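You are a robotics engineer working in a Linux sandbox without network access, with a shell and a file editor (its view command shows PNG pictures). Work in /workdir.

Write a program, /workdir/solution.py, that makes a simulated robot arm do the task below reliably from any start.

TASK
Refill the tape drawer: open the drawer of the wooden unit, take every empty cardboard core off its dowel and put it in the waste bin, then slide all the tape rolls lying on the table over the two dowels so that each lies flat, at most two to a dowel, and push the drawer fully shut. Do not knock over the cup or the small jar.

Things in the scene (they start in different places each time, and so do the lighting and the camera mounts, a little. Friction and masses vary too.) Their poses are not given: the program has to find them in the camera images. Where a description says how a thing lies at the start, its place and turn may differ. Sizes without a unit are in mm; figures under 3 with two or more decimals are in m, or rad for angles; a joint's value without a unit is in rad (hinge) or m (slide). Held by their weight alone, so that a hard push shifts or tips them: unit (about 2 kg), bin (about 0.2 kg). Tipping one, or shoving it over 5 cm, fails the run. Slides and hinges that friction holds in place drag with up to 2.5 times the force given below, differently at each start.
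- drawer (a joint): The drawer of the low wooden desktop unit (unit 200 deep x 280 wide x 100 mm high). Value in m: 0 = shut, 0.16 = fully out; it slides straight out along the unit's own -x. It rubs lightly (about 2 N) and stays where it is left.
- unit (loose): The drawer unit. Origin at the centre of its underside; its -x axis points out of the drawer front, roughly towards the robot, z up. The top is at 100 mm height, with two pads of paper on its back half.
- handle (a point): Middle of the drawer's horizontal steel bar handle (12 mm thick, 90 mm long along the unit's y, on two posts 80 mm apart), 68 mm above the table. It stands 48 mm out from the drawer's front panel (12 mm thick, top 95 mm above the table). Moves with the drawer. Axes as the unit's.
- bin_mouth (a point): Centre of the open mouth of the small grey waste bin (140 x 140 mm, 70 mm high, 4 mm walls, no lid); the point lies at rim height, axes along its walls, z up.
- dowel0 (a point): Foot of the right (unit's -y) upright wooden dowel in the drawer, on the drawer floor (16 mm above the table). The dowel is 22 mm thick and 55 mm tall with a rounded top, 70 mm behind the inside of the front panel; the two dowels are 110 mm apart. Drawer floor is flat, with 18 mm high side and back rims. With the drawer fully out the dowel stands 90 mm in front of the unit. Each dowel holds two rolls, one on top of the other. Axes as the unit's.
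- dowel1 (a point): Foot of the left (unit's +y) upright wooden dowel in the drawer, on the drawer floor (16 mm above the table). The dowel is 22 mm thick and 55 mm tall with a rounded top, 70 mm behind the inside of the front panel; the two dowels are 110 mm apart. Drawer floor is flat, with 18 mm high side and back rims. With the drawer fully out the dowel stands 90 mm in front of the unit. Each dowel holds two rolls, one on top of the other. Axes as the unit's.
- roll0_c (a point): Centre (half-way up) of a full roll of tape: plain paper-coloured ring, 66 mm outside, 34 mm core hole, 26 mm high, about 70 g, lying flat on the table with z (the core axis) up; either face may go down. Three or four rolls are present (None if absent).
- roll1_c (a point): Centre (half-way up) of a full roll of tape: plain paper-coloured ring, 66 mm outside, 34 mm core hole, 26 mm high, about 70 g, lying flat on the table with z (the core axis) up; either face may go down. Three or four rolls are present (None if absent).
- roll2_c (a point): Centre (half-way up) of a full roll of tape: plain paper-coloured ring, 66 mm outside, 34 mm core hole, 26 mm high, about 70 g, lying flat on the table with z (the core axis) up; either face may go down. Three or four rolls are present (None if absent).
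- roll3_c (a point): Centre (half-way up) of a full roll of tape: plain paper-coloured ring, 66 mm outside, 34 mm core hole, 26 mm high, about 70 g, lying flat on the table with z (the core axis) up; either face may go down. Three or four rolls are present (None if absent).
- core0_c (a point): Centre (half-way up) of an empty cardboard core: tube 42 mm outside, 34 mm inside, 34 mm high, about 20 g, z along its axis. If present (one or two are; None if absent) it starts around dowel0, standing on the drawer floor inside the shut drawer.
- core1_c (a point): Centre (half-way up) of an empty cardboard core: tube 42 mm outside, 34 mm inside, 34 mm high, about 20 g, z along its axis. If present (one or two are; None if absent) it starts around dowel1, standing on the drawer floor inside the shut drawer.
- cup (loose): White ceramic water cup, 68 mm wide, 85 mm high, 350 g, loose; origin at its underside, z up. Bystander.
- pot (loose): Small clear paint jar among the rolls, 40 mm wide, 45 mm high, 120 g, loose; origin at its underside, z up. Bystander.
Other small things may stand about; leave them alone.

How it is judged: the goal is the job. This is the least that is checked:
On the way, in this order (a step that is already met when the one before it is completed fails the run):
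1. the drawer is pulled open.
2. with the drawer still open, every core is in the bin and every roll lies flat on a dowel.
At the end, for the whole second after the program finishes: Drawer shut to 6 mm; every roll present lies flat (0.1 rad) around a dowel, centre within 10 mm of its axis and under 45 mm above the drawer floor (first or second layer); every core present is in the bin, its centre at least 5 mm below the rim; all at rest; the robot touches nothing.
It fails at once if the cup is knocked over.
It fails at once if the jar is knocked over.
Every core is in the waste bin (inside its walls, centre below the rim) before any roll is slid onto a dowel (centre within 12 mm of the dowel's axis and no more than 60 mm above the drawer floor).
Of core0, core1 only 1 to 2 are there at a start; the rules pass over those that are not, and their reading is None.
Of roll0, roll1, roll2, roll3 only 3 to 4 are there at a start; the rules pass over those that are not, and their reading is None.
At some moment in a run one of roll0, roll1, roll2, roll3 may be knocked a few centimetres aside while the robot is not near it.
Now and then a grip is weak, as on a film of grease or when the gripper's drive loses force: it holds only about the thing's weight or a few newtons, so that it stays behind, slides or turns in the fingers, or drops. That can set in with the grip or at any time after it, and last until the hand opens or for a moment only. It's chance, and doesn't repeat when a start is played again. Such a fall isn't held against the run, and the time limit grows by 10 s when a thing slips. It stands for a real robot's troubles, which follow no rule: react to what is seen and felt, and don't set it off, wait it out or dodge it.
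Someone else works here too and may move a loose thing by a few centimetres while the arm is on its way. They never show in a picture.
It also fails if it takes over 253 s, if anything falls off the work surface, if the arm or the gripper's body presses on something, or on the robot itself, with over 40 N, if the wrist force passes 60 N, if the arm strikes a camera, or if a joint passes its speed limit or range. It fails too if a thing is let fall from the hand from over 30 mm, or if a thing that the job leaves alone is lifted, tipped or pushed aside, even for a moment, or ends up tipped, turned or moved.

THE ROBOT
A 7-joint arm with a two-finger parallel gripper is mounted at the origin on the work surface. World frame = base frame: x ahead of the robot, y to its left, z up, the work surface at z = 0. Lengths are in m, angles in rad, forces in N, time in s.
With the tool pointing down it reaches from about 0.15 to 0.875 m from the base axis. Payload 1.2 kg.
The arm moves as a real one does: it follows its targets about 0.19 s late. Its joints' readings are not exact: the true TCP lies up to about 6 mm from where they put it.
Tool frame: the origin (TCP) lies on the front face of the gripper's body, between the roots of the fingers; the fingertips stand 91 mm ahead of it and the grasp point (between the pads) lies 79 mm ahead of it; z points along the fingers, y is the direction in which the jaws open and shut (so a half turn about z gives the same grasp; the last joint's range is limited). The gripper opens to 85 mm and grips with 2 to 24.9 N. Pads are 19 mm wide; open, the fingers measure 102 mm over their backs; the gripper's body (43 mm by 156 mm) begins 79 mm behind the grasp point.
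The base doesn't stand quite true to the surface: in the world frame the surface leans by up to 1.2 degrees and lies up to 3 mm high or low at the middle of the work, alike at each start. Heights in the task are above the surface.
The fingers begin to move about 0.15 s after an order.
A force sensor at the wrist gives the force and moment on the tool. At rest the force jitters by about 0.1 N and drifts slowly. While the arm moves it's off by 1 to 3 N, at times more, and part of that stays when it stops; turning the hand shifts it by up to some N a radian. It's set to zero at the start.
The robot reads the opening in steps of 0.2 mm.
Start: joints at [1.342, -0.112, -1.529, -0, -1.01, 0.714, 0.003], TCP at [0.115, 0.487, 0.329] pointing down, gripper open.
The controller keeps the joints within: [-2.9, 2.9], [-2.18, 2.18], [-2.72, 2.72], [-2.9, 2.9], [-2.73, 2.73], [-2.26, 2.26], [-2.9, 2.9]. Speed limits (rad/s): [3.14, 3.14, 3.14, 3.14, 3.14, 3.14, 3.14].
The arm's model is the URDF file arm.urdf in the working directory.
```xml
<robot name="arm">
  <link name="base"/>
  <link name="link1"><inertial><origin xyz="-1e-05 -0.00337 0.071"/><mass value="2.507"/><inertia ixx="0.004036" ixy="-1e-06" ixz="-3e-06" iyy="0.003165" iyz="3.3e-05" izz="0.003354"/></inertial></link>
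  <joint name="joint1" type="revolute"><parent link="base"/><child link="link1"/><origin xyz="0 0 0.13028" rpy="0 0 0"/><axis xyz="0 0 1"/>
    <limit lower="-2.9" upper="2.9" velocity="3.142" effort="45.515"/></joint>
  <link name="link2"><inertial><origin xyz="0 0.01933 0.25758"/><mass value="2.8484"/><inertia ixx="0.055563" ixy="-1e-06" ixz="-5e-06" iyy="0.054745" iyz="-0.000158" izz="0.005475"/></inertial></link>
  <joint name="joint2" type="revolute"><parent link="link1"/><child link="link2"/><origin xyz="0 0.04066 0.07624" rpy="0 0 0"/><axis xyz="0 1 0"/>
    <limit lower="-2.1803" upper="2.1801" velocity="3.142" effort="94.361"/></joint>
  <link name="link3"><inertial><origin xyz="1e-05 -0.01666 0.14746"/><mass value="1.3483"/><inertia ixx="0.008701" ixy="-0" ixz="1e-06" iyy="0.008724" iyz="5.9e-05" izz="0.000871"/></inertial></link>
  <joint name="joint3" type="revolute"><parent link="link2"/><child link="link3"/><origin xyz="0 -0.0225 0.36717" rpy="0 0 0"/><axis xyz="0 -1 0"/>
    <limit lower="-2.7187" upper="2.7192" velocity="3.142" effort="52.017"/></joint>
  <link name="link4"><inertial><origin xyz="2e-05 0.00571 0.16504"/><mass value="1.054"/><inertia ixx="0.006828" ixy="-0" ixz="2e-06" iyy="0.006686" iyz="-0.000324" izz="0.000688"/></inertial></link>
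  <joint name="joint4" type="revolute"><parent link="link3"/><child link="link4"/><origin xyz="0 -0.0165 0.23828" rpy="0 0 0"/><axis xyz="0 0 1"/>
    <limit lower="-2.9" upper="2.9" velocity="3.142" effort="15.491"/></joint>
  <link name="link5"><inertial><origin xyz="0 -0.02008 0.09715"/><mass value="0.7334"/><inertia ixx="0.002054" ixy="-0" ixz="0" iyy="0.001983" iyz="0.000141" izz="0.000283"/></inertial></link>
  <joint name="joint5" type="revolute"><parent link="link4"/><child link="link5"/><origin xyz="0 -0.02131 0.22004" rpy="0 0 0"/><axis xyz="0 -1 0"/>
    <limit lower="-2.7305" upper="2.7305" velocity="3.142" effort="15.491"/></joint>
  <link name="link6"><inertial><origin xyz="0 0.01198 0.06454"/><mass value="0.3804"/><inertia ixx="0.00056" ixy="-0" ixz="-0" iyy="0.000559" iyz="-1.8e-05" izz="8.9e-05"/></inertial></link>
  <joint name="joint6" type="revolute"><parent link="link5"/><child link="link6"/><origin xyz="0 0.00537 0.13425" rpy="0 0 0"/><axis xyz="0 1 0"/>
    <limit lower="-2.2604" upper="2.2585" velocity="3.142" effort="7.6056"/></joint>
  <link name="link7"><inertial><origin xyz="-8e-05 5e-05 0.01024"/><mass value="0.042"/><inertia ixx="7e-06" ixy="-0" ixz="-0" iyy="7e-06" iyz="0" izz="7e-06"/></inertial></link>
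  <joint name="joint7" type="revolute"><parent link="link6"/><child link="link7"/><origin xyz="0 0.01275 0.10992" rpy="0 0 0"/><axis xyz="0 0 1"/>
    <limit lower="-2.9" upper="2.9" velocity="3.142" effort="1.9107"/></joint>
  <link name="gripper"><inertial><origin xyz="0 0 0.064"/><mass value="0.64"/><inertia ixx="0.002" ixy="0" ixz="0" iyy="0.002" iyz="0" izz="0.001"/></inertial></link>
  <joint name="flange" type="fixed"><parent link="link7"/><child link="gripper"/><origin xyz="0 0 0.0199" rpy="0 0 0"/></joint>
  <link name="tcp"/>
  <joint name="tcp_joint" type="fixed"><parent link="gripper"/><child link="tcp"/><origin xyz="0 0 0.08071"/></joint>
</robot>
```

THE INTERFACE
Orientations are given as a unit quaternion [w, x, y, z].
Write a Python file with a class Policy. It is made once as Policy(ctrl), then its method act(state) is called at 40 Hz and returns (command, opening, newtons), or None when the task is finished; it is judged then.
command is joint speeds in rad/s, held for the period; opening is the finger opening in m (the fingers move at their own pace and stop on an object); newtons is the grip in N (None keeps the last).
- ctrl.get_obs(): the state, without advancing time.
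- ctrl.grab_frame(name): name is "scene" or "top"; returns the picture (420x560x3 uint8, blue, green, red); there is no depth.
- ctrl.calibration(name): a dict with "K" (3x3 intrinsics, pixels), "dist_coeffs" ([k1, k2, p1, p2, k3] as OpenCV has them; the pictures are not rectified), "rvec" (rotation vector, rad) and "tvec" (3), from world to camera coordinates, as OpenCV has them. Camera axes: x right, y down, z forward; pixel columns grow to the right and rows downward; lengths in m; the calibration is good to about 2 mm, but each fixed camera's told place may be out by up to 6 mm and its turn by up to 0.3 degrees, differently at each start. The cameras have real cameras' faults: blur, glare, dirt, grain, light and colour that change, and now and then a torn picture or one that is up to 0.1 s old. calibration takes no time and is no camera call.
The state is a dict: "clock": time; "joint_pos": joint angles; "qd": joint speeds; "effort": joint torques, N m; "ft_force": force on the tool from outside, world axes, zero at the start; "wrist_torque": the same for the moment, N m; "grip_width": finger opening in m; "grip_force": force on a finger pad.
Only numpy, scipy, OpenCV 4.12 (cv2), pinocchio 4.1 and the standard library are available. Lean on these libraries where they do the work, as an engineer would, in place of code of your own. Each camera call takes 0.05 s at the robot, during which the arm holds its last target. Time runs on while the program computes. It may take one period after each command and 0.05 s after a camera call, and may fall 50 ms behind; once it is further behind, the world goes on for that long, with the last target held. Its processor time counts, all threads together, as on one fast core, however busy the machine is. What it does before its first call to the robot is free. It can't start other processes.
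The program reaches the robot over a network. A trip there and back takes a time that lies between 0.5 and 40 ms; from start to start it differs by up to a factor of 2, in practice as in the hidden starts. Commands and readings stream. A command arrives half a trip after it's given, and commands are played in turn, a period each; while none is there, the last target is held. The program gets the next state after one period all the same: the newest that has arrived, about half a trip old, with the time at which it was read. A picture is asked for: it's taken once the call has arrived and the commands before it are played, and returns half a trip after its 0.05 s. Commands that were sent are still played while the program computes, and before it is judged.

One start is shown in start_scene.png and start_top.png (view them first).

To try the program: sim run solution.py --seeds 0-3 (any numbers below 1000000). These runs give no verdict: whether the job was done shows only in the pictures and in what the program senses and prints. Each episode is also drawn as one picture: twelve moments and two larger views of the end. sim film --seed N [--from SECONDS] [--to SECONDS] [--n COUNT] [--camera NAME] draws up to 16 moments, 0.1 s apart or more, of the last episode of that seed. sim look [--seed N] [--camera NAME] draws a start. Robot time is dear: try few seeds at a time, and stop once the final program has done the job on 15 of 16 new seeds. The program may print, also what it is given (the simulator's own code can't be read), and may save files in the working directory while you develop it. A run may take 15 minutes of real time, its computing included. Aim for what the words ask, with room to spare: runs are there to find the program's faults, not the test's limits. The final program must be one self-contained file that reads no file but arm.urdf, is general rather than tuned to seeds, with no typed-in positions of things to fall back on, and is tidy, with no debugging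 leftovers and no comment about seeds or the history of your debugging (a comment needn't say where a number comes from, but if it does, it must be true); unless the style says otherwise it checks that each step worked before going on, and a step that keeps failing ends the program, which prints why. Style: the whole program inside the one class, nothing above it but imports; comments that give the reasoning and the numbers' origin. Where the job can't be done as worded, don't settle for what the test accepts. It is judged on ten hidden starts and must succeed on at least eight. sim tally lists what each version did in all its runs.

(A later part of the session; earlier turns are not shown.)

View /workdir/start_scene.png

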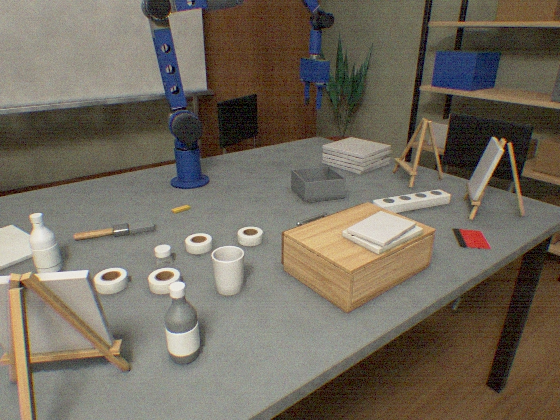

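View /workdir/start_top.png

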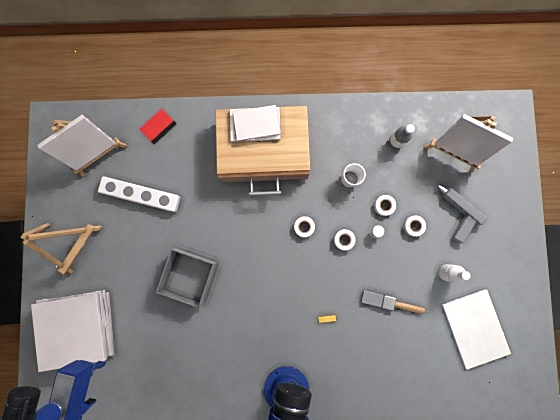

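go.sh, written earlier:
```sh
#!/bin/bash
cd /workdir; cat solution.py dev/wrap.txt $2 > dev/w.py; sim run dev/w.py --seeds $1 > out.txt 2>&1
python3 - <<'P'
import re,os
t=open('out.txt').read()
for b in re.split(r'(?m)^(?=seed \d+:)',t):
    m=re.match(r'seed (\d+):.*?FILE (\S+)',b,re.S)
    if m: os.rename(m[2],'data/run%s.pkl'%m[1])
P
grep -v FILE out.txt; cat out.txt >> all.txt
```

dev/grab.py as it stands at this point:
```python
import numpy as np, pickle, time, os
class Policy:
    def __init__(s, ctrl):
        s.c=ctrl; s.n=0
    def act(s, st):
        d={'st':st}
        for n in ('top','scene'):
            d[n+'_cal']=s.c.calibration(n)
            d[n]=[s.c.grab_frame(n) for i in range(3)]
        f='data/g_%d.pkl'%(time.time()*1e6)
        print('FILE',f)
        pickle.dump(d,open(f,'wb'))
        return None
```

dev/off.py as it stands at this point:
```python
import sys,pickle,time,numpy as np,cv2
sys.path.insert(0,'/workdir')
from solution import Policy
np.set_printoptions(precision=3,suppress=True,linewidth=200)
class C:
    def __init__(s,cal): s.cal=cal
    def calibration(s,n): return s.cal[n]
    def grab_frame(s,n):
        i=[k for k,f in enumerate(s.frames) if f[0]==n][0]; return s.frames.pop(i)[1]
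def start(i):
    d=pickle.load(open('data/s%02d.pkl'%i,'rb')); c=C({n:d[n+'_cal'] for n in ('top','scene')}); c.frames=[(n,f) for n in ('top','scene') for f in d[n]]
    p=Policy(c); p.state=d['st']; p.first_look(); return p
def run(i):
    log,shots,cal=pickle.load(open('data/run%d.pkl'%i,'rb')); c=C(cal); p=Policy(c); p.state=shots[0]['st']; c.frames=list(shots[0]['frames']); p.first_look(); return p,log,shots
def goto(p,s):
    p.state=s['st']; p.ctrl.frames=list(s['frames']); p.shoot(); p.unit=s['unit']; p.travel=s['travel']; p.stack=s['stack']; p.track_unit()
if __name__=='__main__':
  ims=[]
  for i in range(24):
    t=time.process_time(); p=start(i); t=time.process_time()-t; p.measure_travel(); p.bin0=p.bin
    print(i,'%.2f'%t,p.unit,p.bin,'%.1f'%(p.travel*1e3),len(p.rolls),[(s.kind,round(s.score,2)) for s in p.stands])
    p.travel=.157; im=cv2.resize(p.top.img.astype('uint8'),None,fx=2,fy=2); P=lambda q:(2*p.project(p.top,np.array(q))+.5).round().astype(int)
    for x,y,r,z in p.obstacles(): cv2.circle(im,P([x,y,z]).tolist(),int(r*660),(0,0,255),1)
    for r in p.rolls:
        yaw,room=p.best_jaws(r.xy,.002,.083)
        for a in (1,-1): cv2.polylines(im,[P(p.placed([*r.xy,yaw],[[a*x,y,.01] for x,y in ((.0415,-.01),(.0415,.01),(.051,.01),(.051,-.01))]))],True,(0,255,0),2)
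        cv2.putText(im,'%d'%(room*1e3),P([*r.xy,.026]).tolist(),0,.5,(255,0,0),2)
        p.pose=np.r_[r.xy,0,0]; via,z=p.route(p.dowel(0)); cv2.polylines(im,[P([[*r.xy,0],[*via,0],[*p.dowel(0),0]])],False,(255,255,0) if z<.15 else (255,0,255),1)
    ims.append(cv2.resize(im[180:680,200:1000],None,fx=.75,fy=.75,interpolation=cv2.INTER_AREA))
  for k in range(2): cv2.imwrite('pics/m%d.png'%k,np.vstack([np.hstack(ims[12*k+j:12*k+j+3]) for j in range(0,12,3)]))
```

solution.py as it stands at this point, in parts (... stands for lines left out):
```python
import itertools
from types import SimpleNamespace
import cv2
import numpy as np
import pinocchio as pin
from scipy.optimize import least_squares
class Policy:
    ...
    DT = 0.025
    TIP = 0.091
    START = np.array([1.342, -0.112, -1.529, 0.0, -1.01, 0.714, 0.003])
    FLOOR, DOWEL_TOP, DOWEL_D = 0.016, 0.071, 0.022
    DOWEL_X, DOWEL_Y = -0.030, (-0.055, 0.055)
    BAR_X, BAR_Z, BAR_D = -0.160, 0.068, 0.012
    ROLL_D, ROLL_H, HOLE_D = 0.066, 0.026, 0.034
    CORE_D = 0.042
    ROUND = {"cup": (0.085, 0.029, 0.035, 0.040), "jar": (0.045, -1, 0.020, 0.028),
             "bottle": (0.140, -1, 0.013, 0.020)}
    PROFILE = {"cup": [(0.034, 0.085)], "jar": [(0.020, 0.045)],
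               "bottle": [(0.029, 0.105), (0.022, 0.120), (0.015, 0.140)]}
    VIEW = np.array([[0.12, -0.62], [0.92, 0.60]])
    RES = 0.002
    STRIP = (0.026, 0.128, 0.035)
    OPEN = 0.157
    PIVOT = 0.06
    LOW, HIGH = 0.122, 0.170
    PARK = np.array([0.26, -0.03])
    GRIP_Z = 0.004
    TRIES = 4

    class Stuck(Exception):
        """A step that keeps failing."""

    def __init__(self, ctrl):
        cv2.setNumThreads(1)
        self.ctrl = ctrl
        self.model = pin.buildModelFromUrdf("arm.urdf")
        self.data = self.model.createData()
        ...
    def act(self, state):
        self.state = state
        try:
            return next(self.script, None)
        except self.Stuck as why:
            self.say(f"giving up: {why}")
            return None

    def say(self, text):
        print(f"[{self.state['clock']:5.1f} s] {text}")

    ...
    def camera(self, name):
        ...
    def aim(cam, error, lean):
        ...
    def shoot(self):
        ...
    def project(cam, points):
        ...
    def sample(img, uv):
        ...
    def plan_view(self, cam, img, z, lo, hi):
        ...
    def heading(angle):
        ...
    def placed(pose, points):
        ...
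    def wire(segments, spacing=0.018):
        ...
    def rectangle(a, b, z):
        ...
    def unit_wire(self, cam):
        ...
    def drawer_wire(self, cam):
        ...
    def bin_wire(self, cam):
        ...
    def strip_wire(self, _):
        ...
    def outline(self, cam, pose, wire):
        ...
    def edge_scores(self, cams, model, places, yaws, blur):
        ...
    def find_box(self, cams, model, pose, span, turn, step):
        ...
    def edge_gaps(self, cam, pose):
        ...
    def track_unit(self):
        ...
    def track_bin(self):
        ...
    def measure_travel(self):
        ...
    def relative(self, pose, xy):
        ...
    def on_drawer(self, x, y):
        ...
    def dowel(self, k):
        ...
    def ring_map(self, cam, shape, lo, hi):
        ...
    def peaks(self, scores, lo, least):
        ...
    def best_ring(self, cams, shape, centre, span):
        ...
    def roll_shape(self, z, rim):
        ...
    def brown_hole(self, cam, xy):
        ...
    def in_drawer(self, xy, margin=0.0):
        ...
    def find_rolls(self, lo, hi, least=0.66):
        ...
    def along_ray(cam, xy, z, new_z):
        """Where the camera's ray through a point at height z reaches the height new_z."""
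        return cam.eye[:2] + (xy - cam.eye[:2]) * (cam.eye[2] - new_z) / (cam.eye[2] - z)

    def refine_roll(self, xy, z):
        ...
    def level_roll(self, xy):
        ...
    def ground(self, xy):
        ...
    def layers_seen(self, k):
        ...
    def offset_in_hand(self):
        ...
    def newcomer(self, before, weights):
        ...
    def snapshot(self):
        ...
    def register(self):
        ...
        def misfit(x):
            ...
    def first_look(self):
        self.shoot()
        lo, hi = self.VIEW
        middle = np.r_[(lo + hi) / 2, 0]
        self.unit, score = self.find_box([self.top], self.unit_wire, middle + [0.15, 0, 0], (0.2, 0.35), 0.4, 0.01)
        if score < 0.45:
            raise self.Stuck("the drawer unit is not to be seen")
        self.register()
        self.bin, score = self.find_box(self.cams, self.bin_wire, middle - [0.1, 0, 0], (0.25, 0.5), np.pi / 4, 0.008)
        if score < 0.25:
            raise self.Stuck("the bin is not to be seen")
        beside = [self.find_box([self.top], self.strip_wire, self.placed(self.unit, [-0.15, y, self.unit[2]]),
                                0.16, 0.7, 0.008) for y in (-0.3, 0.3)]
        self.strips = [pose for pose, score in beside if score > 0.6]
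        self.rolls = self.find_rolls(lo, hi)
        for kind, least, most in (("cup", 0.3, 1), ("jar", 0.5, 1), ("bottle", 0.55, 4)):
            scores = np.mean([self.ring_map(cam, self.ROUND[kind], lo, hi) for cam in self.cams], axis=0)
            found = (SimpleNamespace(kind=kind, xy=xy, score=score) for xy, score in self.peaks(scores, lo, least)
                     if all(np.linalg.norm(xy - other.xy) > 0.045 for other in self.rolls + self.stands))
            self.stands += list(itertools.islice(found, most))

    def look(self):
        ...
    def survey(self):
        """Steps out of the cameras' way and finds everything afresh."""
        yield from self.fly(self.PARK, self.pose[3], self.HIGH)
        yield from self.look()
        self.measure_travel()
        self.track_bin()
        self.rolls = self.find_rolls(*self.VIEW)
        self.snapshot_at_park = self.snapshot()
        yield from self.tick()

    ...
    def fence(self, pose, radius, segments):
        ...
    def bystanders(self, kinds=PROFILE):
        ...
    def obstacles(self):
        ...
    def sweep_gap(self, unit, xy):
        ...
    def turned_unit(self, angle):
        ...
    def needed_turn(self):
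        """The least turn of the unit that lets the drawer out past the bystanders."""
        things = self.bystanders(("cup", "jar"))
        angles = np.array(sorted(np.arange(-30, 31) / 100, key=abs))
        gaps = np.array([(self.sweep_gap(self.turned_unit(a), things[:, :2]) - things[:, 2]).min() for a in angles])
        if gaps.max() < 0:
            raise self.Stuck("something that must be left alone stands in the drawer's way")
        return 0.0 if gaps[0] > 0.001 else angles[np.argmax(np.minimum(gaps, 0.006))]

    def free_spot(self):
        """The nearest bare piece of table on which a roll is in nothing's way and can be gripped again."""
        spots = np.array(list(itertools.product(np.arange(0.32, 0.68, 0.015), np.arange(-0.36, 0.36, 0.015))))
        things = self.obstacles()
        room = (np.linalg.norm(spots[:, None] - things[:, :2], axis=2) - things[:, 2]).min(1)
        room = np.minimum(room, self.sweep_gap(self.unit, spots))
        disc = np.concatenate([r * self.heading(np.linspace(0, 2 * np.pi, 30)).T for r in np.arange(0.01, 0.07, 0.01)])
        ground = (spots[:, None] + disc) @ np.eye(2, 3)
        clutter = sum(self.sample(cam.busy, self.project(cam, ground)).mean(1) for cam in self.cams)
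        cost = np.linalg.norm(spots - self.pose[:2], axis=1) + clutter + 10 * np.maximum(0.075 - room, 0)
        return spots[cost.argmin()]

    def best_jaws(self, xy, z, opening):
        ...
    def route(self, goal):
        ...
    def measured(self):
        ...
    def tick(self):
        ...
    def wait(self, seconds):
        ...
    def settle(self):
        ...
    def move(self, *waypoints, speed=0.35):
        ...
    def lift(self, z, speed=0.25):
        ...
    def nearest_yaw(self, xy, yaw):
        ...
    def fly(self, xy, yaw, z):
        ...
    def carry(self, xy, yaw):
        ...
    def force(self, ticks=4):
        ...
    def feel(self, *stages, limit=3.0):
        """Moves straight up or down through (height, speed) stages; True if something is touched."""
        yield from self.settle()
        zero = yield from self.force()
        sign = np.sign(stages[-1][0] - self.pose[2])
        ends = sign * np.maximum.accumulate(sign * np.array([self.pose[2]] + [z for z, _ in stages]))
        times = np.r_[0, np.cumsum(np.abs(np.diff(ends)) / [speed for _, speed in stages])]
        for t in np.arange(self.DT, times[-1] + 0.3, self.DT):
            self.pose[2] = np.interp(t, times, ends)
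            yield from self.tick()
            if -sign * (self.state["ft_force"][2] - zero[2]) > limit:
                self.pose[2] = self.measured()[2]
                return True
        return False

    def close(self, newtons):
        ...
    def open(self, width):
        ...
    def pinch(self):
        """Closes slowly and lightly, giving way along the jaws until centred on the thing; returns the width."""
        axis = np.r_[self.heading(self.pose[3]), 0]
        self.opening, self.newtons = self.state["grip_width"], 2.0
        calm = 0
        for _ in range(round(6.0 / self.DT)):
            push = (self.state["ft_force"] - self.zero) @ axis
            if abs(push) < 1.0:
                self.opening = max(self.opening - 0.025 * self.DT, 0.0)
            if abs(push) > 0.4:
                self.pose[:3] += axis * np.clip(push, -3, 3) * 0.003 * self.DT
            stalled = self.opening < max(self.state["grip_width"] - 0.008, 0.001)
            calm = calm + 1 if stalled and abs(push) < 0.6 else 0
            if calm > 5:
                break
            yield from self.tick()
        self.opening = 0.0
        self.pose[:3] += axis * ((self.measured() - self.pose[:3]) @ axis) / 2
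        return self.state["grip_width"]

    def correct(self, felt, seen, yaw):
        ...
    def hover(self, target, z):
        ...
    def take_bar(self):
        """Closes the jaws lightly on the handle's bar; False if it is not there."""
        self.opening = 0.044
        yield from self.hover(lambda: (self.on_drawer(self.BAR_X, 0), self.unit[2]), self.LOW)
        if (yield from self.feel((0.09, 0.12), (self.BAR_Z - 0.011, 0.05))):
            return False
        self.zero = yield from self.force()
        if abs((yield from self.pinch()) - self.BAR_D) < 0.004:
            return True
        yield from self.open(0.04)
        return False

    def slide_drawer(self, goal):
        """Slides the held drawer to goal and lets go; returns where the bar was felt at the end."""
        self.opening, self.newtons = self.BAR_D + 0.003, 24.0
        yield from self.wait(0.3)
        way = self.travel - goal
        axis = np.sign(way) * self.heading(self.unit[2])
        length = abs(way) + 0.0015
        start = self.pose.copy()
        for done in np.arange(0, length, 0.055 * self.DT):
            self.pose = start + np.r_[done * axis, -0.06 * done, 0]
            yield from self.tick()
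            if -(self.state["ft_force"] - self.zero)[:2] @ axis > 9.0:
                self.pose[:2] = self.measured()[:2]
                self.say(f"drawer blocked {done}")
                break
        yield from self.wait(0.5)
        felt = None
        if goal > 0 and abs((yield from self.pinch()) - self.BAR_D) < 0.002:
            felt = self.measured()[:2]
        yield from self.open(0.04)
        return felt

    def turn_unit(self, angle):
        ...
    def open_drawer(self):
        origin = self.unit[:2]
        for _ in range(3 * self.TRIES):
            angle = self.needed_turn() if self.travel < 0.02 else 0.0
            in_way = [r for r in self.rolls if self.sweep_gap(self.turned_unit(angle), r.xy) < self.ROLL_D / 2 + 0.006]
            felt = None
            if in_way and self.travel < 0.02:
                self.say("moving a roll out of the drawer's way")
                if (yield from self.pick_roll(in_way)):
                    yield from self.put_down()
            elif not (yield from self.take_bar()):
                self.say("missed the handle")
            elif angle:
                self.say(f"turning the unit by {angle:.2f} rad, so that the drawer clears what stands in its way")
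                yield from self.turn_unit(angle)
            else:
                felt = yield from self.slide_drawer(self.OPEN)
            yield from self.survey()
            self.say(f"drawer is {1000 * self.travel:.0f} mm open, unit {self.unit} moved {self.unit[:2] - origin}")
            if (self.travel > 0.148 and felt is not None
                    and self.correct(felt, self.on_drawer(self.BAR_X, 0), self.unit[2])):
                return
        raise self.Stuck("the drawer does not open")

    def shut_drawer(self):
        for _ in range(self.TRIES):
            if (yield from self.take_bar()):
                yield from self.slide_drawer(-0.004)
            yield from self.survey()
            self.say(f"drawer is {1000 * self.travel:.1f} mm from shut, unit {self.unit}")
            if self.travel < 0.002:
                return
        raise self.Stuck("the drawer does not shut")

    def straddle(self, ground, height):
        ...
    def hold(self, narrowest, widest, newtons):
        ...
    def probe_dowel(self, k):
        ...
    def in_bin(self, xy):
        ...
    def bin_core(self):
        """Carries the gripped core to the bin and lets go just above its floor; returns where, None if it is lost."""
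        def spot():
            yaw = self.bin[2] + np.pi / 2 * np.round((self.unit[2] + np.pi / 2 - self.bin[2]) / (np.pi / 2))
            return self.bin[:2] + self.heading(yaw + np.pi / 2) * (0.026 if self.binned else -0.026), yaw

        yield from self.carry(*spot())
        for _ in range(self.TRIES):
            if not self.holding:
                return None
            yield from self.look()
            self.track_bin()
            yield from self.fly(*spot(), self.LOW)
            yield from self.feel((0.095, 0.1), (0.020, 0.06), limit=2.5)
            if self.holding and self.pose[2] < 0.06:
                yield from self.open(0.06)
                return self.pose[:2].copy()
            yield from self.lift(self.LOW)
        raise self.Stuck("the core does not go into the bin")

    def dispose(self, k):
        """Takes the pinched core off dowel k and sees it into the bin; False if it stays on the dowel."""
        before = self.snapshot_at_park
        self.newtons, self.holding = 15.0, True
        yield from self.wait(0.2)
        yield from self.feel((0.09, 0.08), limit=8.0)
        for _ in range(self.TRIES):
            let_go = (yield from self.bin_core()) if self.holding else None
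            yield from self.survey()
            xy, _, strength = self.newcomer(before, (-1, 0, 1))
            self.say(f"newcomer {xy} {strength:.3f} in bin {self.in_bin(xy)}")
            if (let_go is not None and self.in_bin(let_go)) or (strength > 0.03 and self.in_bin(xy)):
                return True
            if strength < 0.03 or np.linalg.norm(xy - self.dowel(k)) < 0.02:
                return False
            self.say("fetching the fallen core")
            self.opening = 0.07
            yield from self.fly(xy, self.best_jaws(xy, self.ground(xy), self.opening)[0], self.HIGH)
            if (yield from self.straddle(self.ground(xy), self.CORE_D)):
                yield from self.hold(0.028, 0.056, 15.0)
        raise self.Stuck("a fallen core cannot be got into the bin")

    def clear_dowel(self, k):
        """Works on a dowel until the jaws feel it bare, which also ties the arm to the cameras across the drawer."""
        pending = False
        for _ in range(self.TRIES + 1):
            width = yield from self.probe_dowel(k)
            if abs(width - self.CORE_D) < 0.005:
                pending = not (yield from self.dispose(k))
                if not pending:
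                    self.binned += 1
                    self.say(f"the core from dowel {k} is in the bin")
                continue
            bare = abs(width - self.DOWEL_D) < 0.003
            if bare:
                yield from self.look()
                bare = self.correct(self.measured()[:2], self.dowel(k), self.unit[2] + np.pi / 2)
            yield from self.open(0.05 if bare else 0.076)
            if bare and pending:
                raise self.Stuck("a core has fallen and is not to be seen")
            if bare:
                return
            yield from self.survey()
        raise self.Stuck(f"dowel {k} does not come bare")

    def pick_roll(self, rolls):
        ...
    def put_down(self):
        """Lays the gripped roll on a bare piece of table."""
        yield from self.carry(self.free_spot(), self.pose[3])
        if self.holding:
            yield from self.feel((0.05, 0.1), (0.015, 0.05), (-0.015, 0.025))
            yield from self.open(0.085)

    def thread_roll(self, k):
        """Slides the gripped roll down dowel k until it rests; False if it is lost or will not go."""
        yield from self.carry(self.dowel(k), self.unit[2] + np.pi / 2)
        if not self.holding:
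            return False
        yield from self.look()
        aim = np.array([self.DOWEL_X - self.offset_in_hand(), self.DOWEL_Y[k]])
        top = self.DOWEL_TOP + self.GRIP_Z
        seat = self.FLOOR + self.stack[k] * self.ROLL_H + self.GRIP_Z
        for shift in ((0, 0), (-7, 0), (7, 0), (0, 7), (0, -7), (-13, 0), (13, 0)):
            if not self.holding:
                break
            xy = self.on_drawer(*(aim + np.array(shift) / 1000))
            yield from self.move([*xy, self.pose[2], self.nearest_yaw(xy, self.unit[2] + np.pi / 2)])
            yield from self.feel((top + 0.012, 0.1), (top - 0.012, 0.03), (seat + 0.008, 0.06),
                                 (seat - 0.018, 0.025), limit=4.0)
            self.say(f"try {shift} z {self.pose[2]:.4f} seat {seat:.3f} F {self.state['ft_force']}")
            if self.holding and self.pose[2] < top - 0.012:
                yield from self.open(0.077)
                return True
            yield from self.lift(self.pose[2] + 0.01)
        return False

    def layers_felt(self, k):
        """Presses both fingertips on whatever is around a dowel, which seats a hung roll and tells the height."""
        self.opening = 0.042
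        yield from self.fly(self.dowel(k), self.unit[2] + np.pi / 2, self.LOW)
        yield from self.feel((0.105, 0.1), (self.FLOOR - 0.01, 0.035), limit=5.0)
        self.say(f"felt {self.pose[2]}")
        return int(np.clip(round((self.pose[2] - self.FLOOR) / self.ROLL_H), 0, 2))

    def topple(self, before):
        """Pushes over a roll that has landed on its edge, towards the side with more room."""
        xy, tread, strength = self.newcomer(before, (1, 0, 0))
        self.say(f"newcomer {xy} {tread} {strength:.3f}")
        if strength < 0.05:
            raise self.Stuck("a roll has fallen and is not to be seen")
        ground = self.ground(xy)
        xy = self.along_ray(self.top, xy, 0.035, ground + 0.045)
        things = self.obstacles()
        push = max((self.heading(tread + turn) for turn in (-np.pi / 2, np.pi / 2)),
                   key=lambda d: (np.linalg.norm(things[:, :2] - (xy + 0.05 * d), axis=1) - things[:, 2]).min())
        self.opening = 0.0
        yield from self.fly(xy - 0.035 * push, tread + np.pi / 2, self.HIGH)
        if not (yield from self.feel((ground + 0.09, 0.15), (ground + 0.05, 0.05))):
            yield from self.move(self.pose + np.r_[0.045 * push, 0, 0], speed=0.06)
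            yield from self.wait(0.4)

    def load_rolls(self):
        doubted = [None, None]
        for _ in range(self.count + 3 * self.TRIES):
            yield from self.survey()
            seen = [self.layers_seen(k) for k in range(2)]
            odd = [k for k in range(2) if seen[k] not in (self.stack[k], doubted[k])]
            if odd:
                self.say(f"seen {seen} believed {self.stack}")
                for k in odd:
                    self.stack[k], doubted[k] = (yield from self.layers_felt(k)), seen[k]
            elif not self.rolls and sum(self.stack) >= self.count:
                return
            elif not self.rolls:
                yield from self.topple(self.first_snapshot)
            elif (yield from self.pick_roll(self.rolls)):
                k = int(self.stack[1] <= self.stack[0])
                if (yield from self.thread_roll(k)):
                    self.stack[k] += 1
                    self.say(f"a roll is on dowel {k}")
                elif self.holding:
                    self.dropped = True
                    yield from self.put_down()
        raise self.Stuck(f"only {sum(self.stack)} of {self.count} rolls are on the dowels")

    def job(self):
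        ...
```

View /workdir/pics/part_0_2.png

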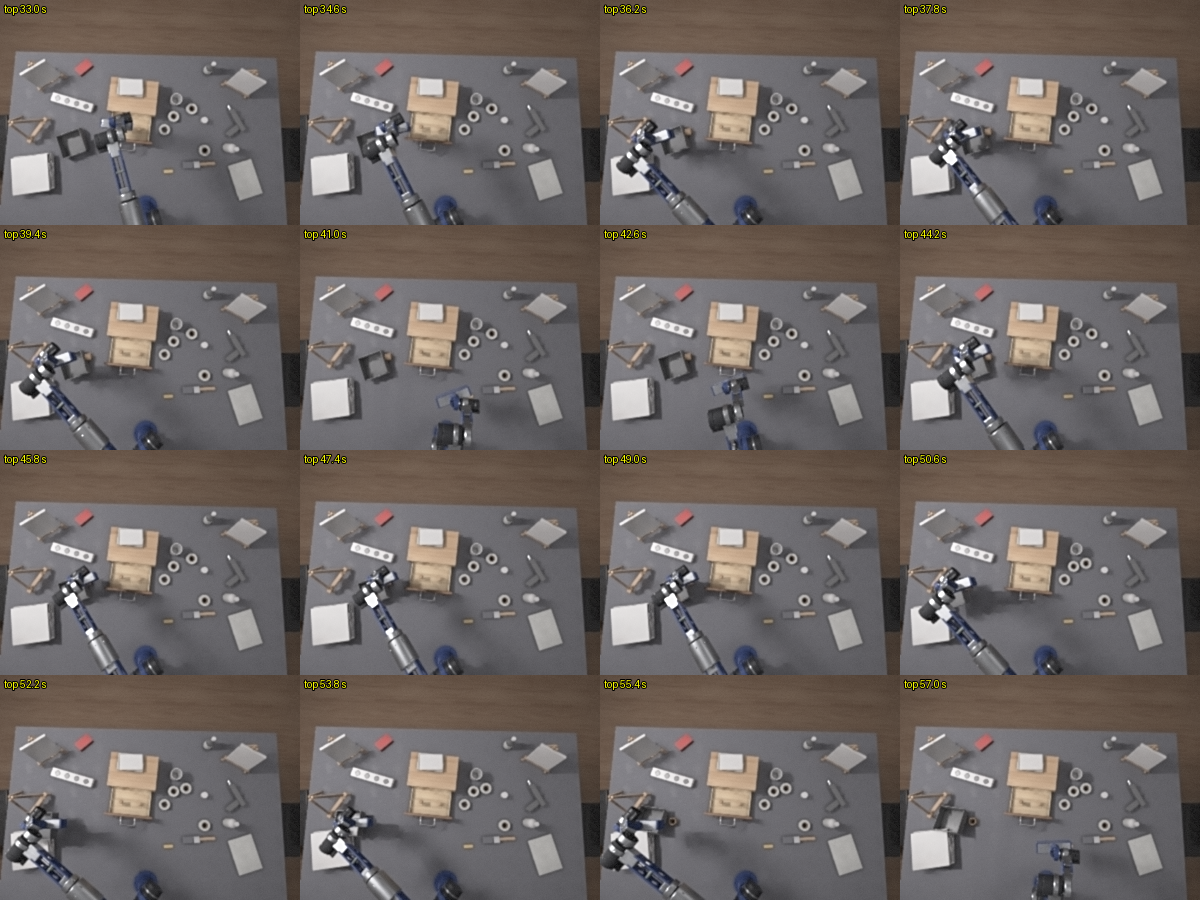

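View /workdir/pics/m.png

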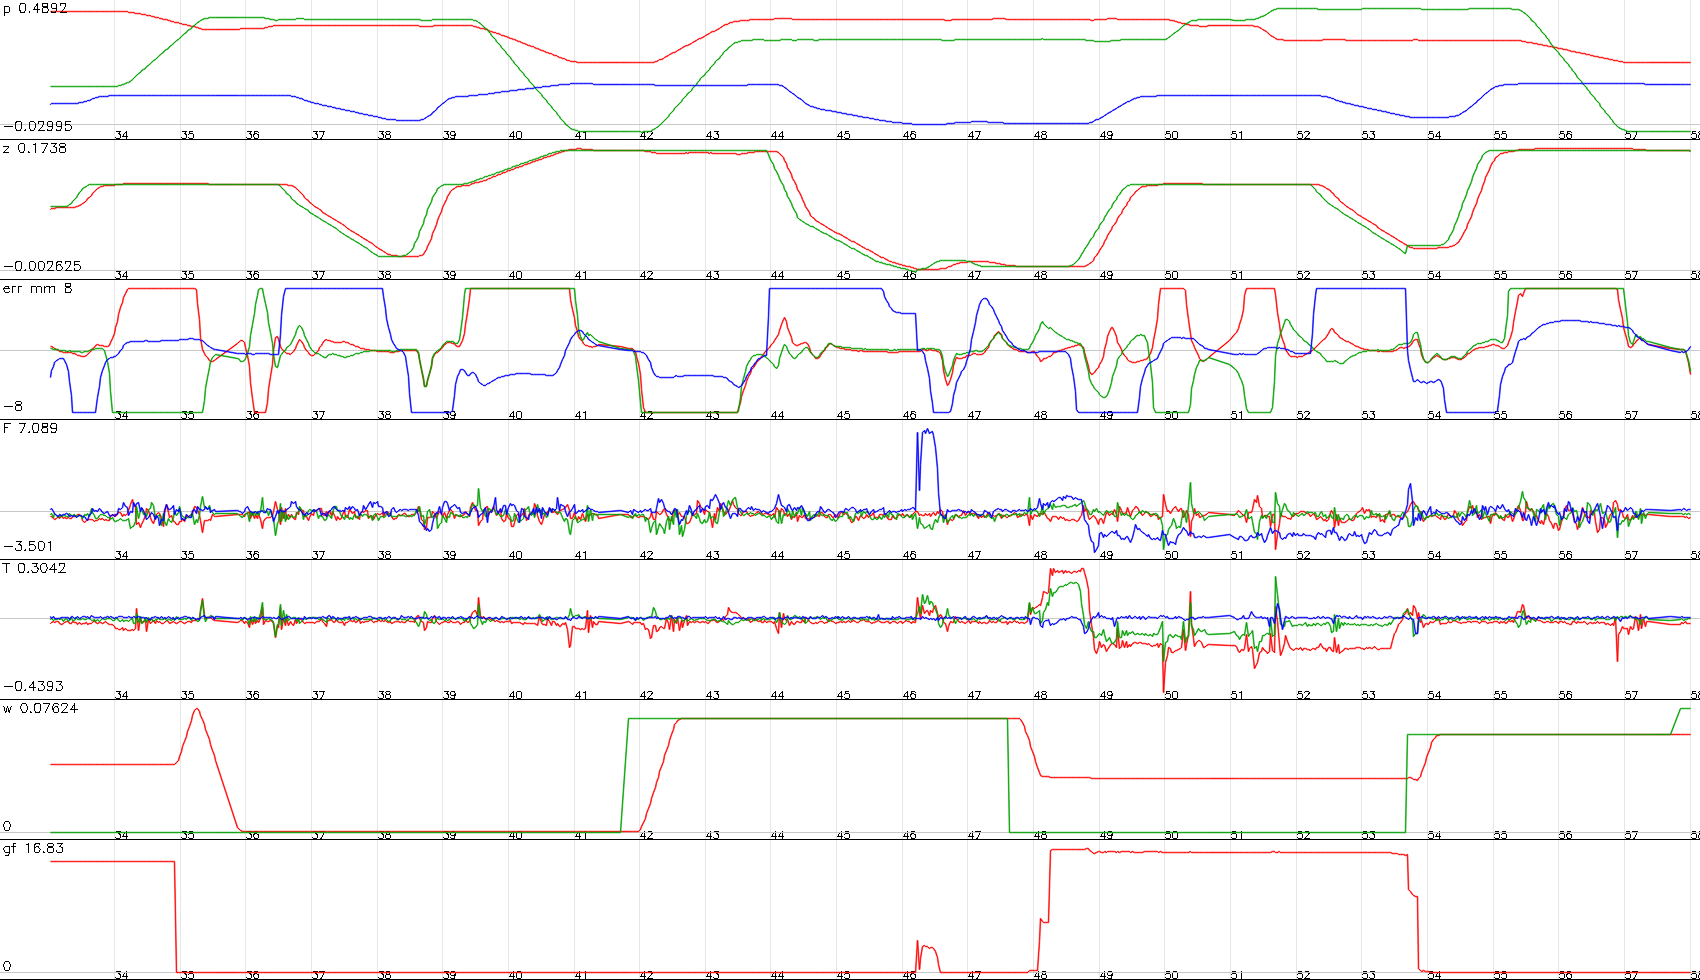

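```bash
cd /workdir; cat > dev/n.py <<'E'
from off import *
for i in (0,1,3,5,6,8,9,11,12,21):
    p,log,shots=run(i); prev=None; out=[]; b=[]; false=0
    for s in shots[1:]:
        p.state=s['st']; m=p.measured()
        if np.linalg.norm(m[:2]-p.PARK)>.03:
            if m[1]>.27: goto(p,s); q,sc=p.find_box(p.cams,p.bin_wire,p.bin,.07,.4,.005); p.bin=q; b.append('H%.2f'%sc)
            continue
        goto(p,s); p.measure_travel(); q,sc=p.find_box(p.cams,p.bin_wire,p.bin,.07,.4,.005); d=np.linalg.norm(q[:2]-p.bin[:2]); p.bin=q; b.append('%.2f'%sc+('(%d)'%(d*1e3) if d>.003 else ''))
        if p.travel<.1: continue
        p.rolls=p.find_rolls(*p.VIEW)
        for xy,sc in p.peaks(p.ring_map(p.top,p.roll_shape(0,.038),*p.VIEW),p.VIEW[0],.3):
            if xy[1]<.3 and all(np.linalg.norm(xy-o)>.03 for o in [r.xy for r in p.rolls]+[t.xy for t in p.stands]+[p.dowel(0),p.dowel(1)]): false=max(false,sc)
        if prev is not None:
            a=p.newcomer(prev,(-1,0,1)); c=p.newcomer(prev,(1,0,0)); out.append('%.2f%s/%.2f%s'%(a[2],'B' if p.in_bin(a[0]) else '',c[2],'D' if p.in_drawer(c[0]) else ''))
        prev=p.snapshot()
    print(i,*out,'| bin',*b,'| false ring %.2f'%false)
E
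python3 dev/n.py
```

```text
0 0.26B/0.34 0.02/0.44 0.04/0.31 0.02/0.38 0.02/0.38 | bin 0.67 0.67 H0.53 H0.59 0.68 0.67 0.68 0.68 0.68 0.68 | false ring 0.35
1 0.22B/0.30D 0.03/0.38 0.07/0.22 0.07/0.30 0.16/0.26 0.14/0.34 | bin 0.69(3) H0.58 0.69 0.69 0.69 0.69 0.69 0.69 0.69 | false ring 0.33
3 0.34B/0.53 0.01/0.01D 0.03/0.39 0.06/0.49 0.08/0.47 | bin 0.74 0.73 H0.38 0.76 0.76 0.76 0.76 0.77 0.76 | false ring 0.38
5 0.11B/0.36 0.05/0.36 0.08/0.30 0.12/0.34 | bin 0.75 0.75 0.75 H0.56 0.74(14) 0.75 0.75 0.74 0.74 | false ring 0.38
6 0.19/0.45 0.36B/0.36D 0.03/0.05 0.05/0.40 0.03/0.30 0.04/0.40 0.06/0.36 | bin 0.63 0.63 H0.52 0.63(7) 0.63(7) 0.63 0.64(7) 0.62 0.63 0.63(3) | false ring 0.32
8 0.19/0.38D 0.42B/0.44D 0.02/0.08 0.02/0.64 0.02/0.53 0.04/0.48 0.06/0.56 | bin 0.56 0.60(14) H0.50 0.60(12) 0.61 0.60 0.60 0.61 0.60 0.59 | false ring 0.40
9 0.18B/0.33 0.02/0.38 0.10/0.40 0.15/0.36 0.11/0.36 0.02/0.04D | bin 0.62 H0.48 0.63 0.62 0.63 0.63 0.63 0.63 0.64 | false ring 0.44
11 0.16/0.23D 0.05/0.05 0.08/0.15 0.19/0.20 | bin 0.61(10) H0.44 H0.52 0.61(7) 0.62(7) 0.61(7) 0.63(7) 0.66(10) | false ring 0.65
12 0.32B/0.32D 0.10/0.54 0.11/0.53 0.05/0.59 | bin 0.57 H0.39 0.58(3) 0.58 0.58 0.58 0.65 | false ring 0.42
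21 0.28B/0.46D 0.32B/0.40D 0.02/0.02 0.04/0.33 0.05/0.48 0.08/0.32 0.08/0.44 | bin 0.63 H0.47 0.62 H0.49 0.62 0.62 0.62 0.62 0.62 0.62 0.62 | false ring 0.40
```

```bash
cd /workdir; cp solution.py dev/v1.py; cat > solution.py <<'E'
import itertools
from types import SimpleNamespace

import cv2
import numpy as np
import pinocchio as pin
from scipy.optimize import least_squares


class Policy:
    """Refills the tape drawer: open it, cores into the bin, rolls onto the dowels, shut it.

    The job is one generator, job(), that yields a command each period. Places are in the table frame as
    the two cameras see it. Cameras and arm disagree by several mm, and a roll has only 6 mm of play on a
    dowel, so the two are tied together by touch: at the handle along the drawer, at a dowel across it.
    The hand always points down. Its pose is (x, y, z) of the fingertips and the direction of the jaws.
    A box's pose is (x, y, yaw). Lengths are in m.
    """

    # Given with the task. Drawer parts are in the unit's frame with the drawer shut.
    DT = 0.025
    START = np.array([1.342, -0.112, -1.529, 0.0, -1.01, 0.714, 0.003])
    TIP = 0.091
    STROKE = 0.160
    FLOOR, DOWEL_TOP, DOWEL_D = 0.016, 0.071, 0.022
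    DOWEL_X, DOWEL_Y = -0.030, (-0.055, 0.055)
    BAR_X, BAR_Z, BAR_D = -0.160, 0.068, 0.012
    ROLL_D, ROLL_H, HOLE_D, CORE_D = 0.066, 0.026, 0.034, 0.042

    # Upright round things. TOPS: the white ring or disc they show, as (height, inner radius, outer radius,
    # template radius). PROFILES: stacked cylinders (radius, top). The cup's and jar's outer sizes are given;
    # the bottles' and the power strip's (half width, half length, height) are estimated from pictures.
    TOPS = {"cup": (0.085, 0.029, 0.035, 0.040), "jar": (0.045, -1, 0.020, 0.028),
            "bottle": (0.140, -1, 0.013, 0.020)}
    PROFILES = {"cup": [(0.034, 0.085)], "jar": [(0.020, 0.045)],
                "bottle": [(0.029, 0.105), (0.022, 0.120), (0.015, 0.140)]}
    STRIP = (0.026, 0.128, 0.035)

    VIEW = np.array([[0.12, -0.62], [0.92, 0.60]])  # the part of the table that is searched
    RES = 0.002  # cell of the plan views, a little finer than the top camera's 3 mm pixels
    LOW, HIGH = 0.122, 0.170  # fingertip heights at which a load clears the unit, and the bottles
    PARK = np.array([0.26, -0.03])  # near the base the arm hides nothing of the work from either camera
    GRIP_Z = 0.004  # fingertips above a gripped roll's underside, so they stay off the roll below
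    PIVOT = 0.06  # dragged sideways by its handle, the unit turns this far behind its centre (0.1**2 / 0.16)
    TRIES = 4

    class Stuck(Exception):
        """A step that keeps failing."""

    def __init__(self, ctrl):
        cv2.setNumThreads(1)
        self.ctrl = ctrl
        self.model = pin.buildModelFromUrdf("arm.urdf")
        self.data = self.model.createData()
        self.tcp = self.model.getFrameId("tcp")
        self.cams = self.top, self.scene = [self.camera(name) for name in ("top", "scene")]
        # The controller sums our speeds onto the nominal start, which the first readings miss by some mrad.
        self.q = self.START.copy()
        self.pose = np.r_[self.hand(self.q).act(np.array([0, 0, self.TIP])), self.q[0] + np.pi / 2 - self.q[6]]
        self.offset = np.zeros(3)  # the arm's coordinates minus the cameras'
        self.opening, self.newtons = 0.085, 5.0
        self.travel = 0.0  # how far the drawer is out
        self.stands, self.strips, self.rolls = [], [], []
        self.stack, self.binned = [0, 0], 0
        self.holding = False
        self.upset = False  # something has fallen or turned in the hand, and may lie oddly
        self.replanned = False  # the last pick was called off because the scene had changed
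        self.failed_grasps = []
        self.script = self.job()

    def act(self, state):
        self.state = state
        try:
            return next(self.script, None)
        except self.Stuck as why:
            self.say(f"giving up: {why}")
            return None

    def say(self, text):
        print(f"[{self.state['clock']:5.1f} s] {text}")

    # ---------------------------------------------------------------------------------------- geometry

    @staticmethod
    def heading(angle):
        return np.array([np.cos(angle), np.sin(angle)])

    @staticmethod
    def placed(pose, points):
        """Points of a box, in the table frame."""
        c, s = np.cos(pose[2]), np.sin(pose[2])
        return np.asarray(points) @ np.array([[c, s, 0], [-s, c, 0], [0, 0, 1]]) + [pose[0], pose[1], 0]

    def relative(self, pose, xy):
        """Plan points in the frame of a box."""
        return (np.asarray(xy) - pose[:2]) @ self.heading(pose[2] + np.array([0, np.pi / 2]))

    @staticmethod
    def rectangle(a, b, z):
        corners = [(-a, -b, z), (a, -b, z), (a, b, z), (-a, b, z)]
        return list(zip(corners, corners[1:] + corners[:1]))

    @staticmethod
    def wire(segments, spacing=0.018):
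        """Points along line segments, and the line's direction at each."""
        points, tangents = [], []
        for a, b in np.array(segments, float):
            length = np.linalg.norm(b - a)
            n = max(2, round(length / spacing))
            points.append(a + np.outer((np.arange(n) + 0.5) / n, b - a))
            tangents.append(np.tile((b - a) / length, (n, 1)))
        return np.vstack(points), np.vstack(tangents)

    def on_drawer(self, x, y):
        return self.placed(self.unit, [x - self.travel, y, 0])[:2]

    def dowel(self, k):
        return self.on_drawer(self.DOWEL_X, self.DOWEL_Y[k])

    def in_drawer(self, xy, margin=0.0):
        x, y = self.relative(self.unit, xy)
        return -0.1 - self.travel - margin < x < -0.1 + margin and abs(y) < 0.12 + margin

    def in_bin(self, xy):
        return np.abs(self.relative(self.bin, xy)).max() < 0.06

    def ground(self, xy):
        return self.FLOOR if self.in_drawer(xy) else 0.0

    # ----------------------------------------------------------------------------------------- cameras

    def camera(self, name):
        cal = self.ctrl.calibration(name)
        K, R = np.array(cal["K"]), cv2.Rodrigues(np.array(cal["rvec"]))[0]
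        maps = cv2.initUndistortRectifyMap(K, np.array(cal["dist_coeffs"]), None, K, (560, 420), cv2.CV_32FC1)
        cam = SimpleNamespace(name=name, K=K, told_R=R, told_eye=-R.T @ np.ravel(cal["tvec"]), maps=maps, busy=0.5)
        self.aim(cam, np.zeros(6), np.zeros(3))
        return cam

    def aim(self, cam, error, lean):
        """Sets a camera's projection from its own error (shift, turn) and the table's (two tilts, height)."""
        tilt = cv2.Rodrigues(np.array([lean[0], lean[1], 0.0]))[0]
        middle = np.r_[self.VIEW.mean(0), 0]
        R = cv2.Rodrigues(error[3:])[0] @ cam.told_R @ tilt
        cam.eye = tilt.T @ (cam.told_eye + error[:3] - middle - [0, 0, lean[2]]) + middle
        cam.P = cam.K @ np.c_[R, -R @ cam.eye]

    def limbs(self):
        """The arm as generous capsules (start, end, radius). Fingers are left out when their load is of interest."""
        hand = self.hand(self.state["joint_pos"])
        joints = [frame.translation.copy() for frame in self.data.oMi]
        parts = [((0, 0, -0.21), (0, 0, -0.07), 0.03)] + [((0, -0.06, z), (0, 0.06, z), 0.03) for z in (-0.02, -0.06)]
        if not self.holding:
            half = self.state["grip_width"] / 2 + 0.004
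            parts += [((0, y, 0), (0, y, 0.085), 0.012) for y in (-half, half)]
        return ([(a, b, 0.06) for a, b in zip(joints[:6], joints[1:7])]
                + [(hand.act(np.array(a, float)), hand.act(np.array(b, float)), r) for a, b, r in parts])

    def shoot(self):
        """Gives each camera a fresh picture, a mask of what the arm leaves clear, and two edge maps."""
        limbs = self.limbs()
        for cam in self.cams:
            # The median of three frames drops a torn one and some of the grain.
            a, b, c = (self.ctrl.grab_frame(cam.name) for _ in range(3))
            median = np.maximum(np.minimum(a, b), np.minimum(np.maximum(a, b), c)).astype(np.float32)
            cam.img = cv2.remap(median, *cam.maps, cv2.INTER_LINEAR, borderMode=cv2.BORDER_REPLICATE)
            cam.clear = np.ones(cam.img.shape[:2], np.float32)
            for start, end, radius in limbs:
                width = 2 * radius * cam.K[0, 0] / np.linalg.norm((start + end) / 2 - cam.eye)
                cv2.line(cam.clear, *self.project(cam, np.array([start, end])).astype(int).tolist(), 0, int(width) + 1)
            # edges holds the doubled gradient angle, so dark-to-light and light-to-dark count alike. Its size
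            # saturates just above the grain, which makes it largely independent of the lighting.
            smooth = cv2.GaussianBlur(cam.img, (0, 0), 0.7)
            gx, gy = cv2.Sobel(smooth, -1, 1, 0, scale=1 / 8), cv2.Sobel(smooth, -1, 0, 1, scale=1 / 8)
            xx, yy, xy = (cv2.transform(g, np.full((1, 3), 1 / 3)) for g in (gx * gx, gy * gy, gx * gy))
            grain = 4 * np.median((xx + yy)[::4, ::4]) + 2
            cam.edges = cv2.merge([g * cam.clear / (xx + yy + grain) for g in (xx - yy, 2 * xy)])
            # busy marks anything but bare table, named or not, and is remembered behind the arm.
            cam.busy = np.where(cam.clear > 0, (xx + yy) / (xx + yy + 3 * grain), cam.busy).astype(np.float32)

    @staticmethod
    def project(cam, points):
        h = points @ cam.P[:, :3].T + cam.P[:, 3]
        return h[..., :2] / h[..., 2:]

    @staticmethod
    def along_ray(cam, xy, z, new_z):
        """Where the camera's ray through a point at height z reaches the height new_z."""
        return cam.eye[:2] + (xy - cam.eye[:2]) * (cam.eye[2] - new_z) / (cam.eye[2] - z)

    @staticmethod
    def sample(img, uv):
        return cv2.remap(img, uv.astype(np.float32), None, cv2.INTER_LINEAR)

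    def plan_view(self, cam, img, z, lo, hi):
        """The picture redrawn on the level plane at height z; rows run along x, columns along y."""
        H = cam.P @ np.array([[0, self.RES, lo[0]], [self.RES, 0, lo[1]], [0, 0, z], [0, 0, 1]])
        rows, cols = np.round((hi - lo) / self.RES).astype(int) + 1
        return cv2.warpPerspective(img, H, (cols, rows), flags=cv2.INTER_LINEAR | cv2.WARP_INVERSE_MAP,
                                   borderMode=cv2.BORDER_REPLICATE)

    # ----------------------------------------------------------------------- boxes, found by their edges

    def unit_wire(self, cam):
        """The top's edges but where the paper covers them, and the two walls that face the scene camera."""
        a, b, h = 0.10, 0.14, 0.10
        edges = [[(-a, -b, h), (-a, b, h)], [(-a, -b, h), (a, -b, h)], [(-a, b, h), (a, b, h)],
                 [(a, -b, h), (a, -0.05, h)], [(a, 0.10, h), (a, b, h)]]
        if cam is self.scene:
            edges += [[(-a, -b, 0), (a, -b, 0)], [(a, -b, 0), (a, b, 0)],
                      [(a, b, 0), (a, b, h)], [(a, -b, 0), (a, -b, h)]]
        return self.wire(edges)

    def drawer_wire(self, cam):
        """The front panel and the bar. The short bar counts threefold, to weigh as much as the panel."""
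        if cam is self.scene:
            return self.wire([[(-0.112, -0.138, 0.01), (-0.112, -0.138, 0.095)],
                              [(-0.112, -0.138, 0.095), (-0.112, 0.138, 0.095)]], 0.01)
        panel = [[(x, -0.135, 0.095), (x, 0.135, 0.095)] for x in (-0.100, -0.112)]
        bar = [[(self.BAR_X + r, -0.045, self.BAR_Z), (self.BAR_X + r, 0.045, self.BAR_Z)] for r in (-0.006, 0.006)]
        return self.wire(panel + 3 * bar, 0.01)

    def bin_wire(self, cam):
        floor = self.rectangle(0.066, 0.066, 0.004) if cam is self.top else []
        return self.wire(self.rectangle(0.069, 0.069, 0.070) + floor)

    def strip_wire(self, _):
        return self.wire(self.rectangle(*self.STRIP))

    def outline(self, cam, pose, wire):
        """A wire's pixels and its normals in the picture."""
        uv = self.project(cam, self.placed(pose, wire[0]))
        along = self.project(cam, self.placed(pose, wire[0] + 0.002 * wire[1])) - uv
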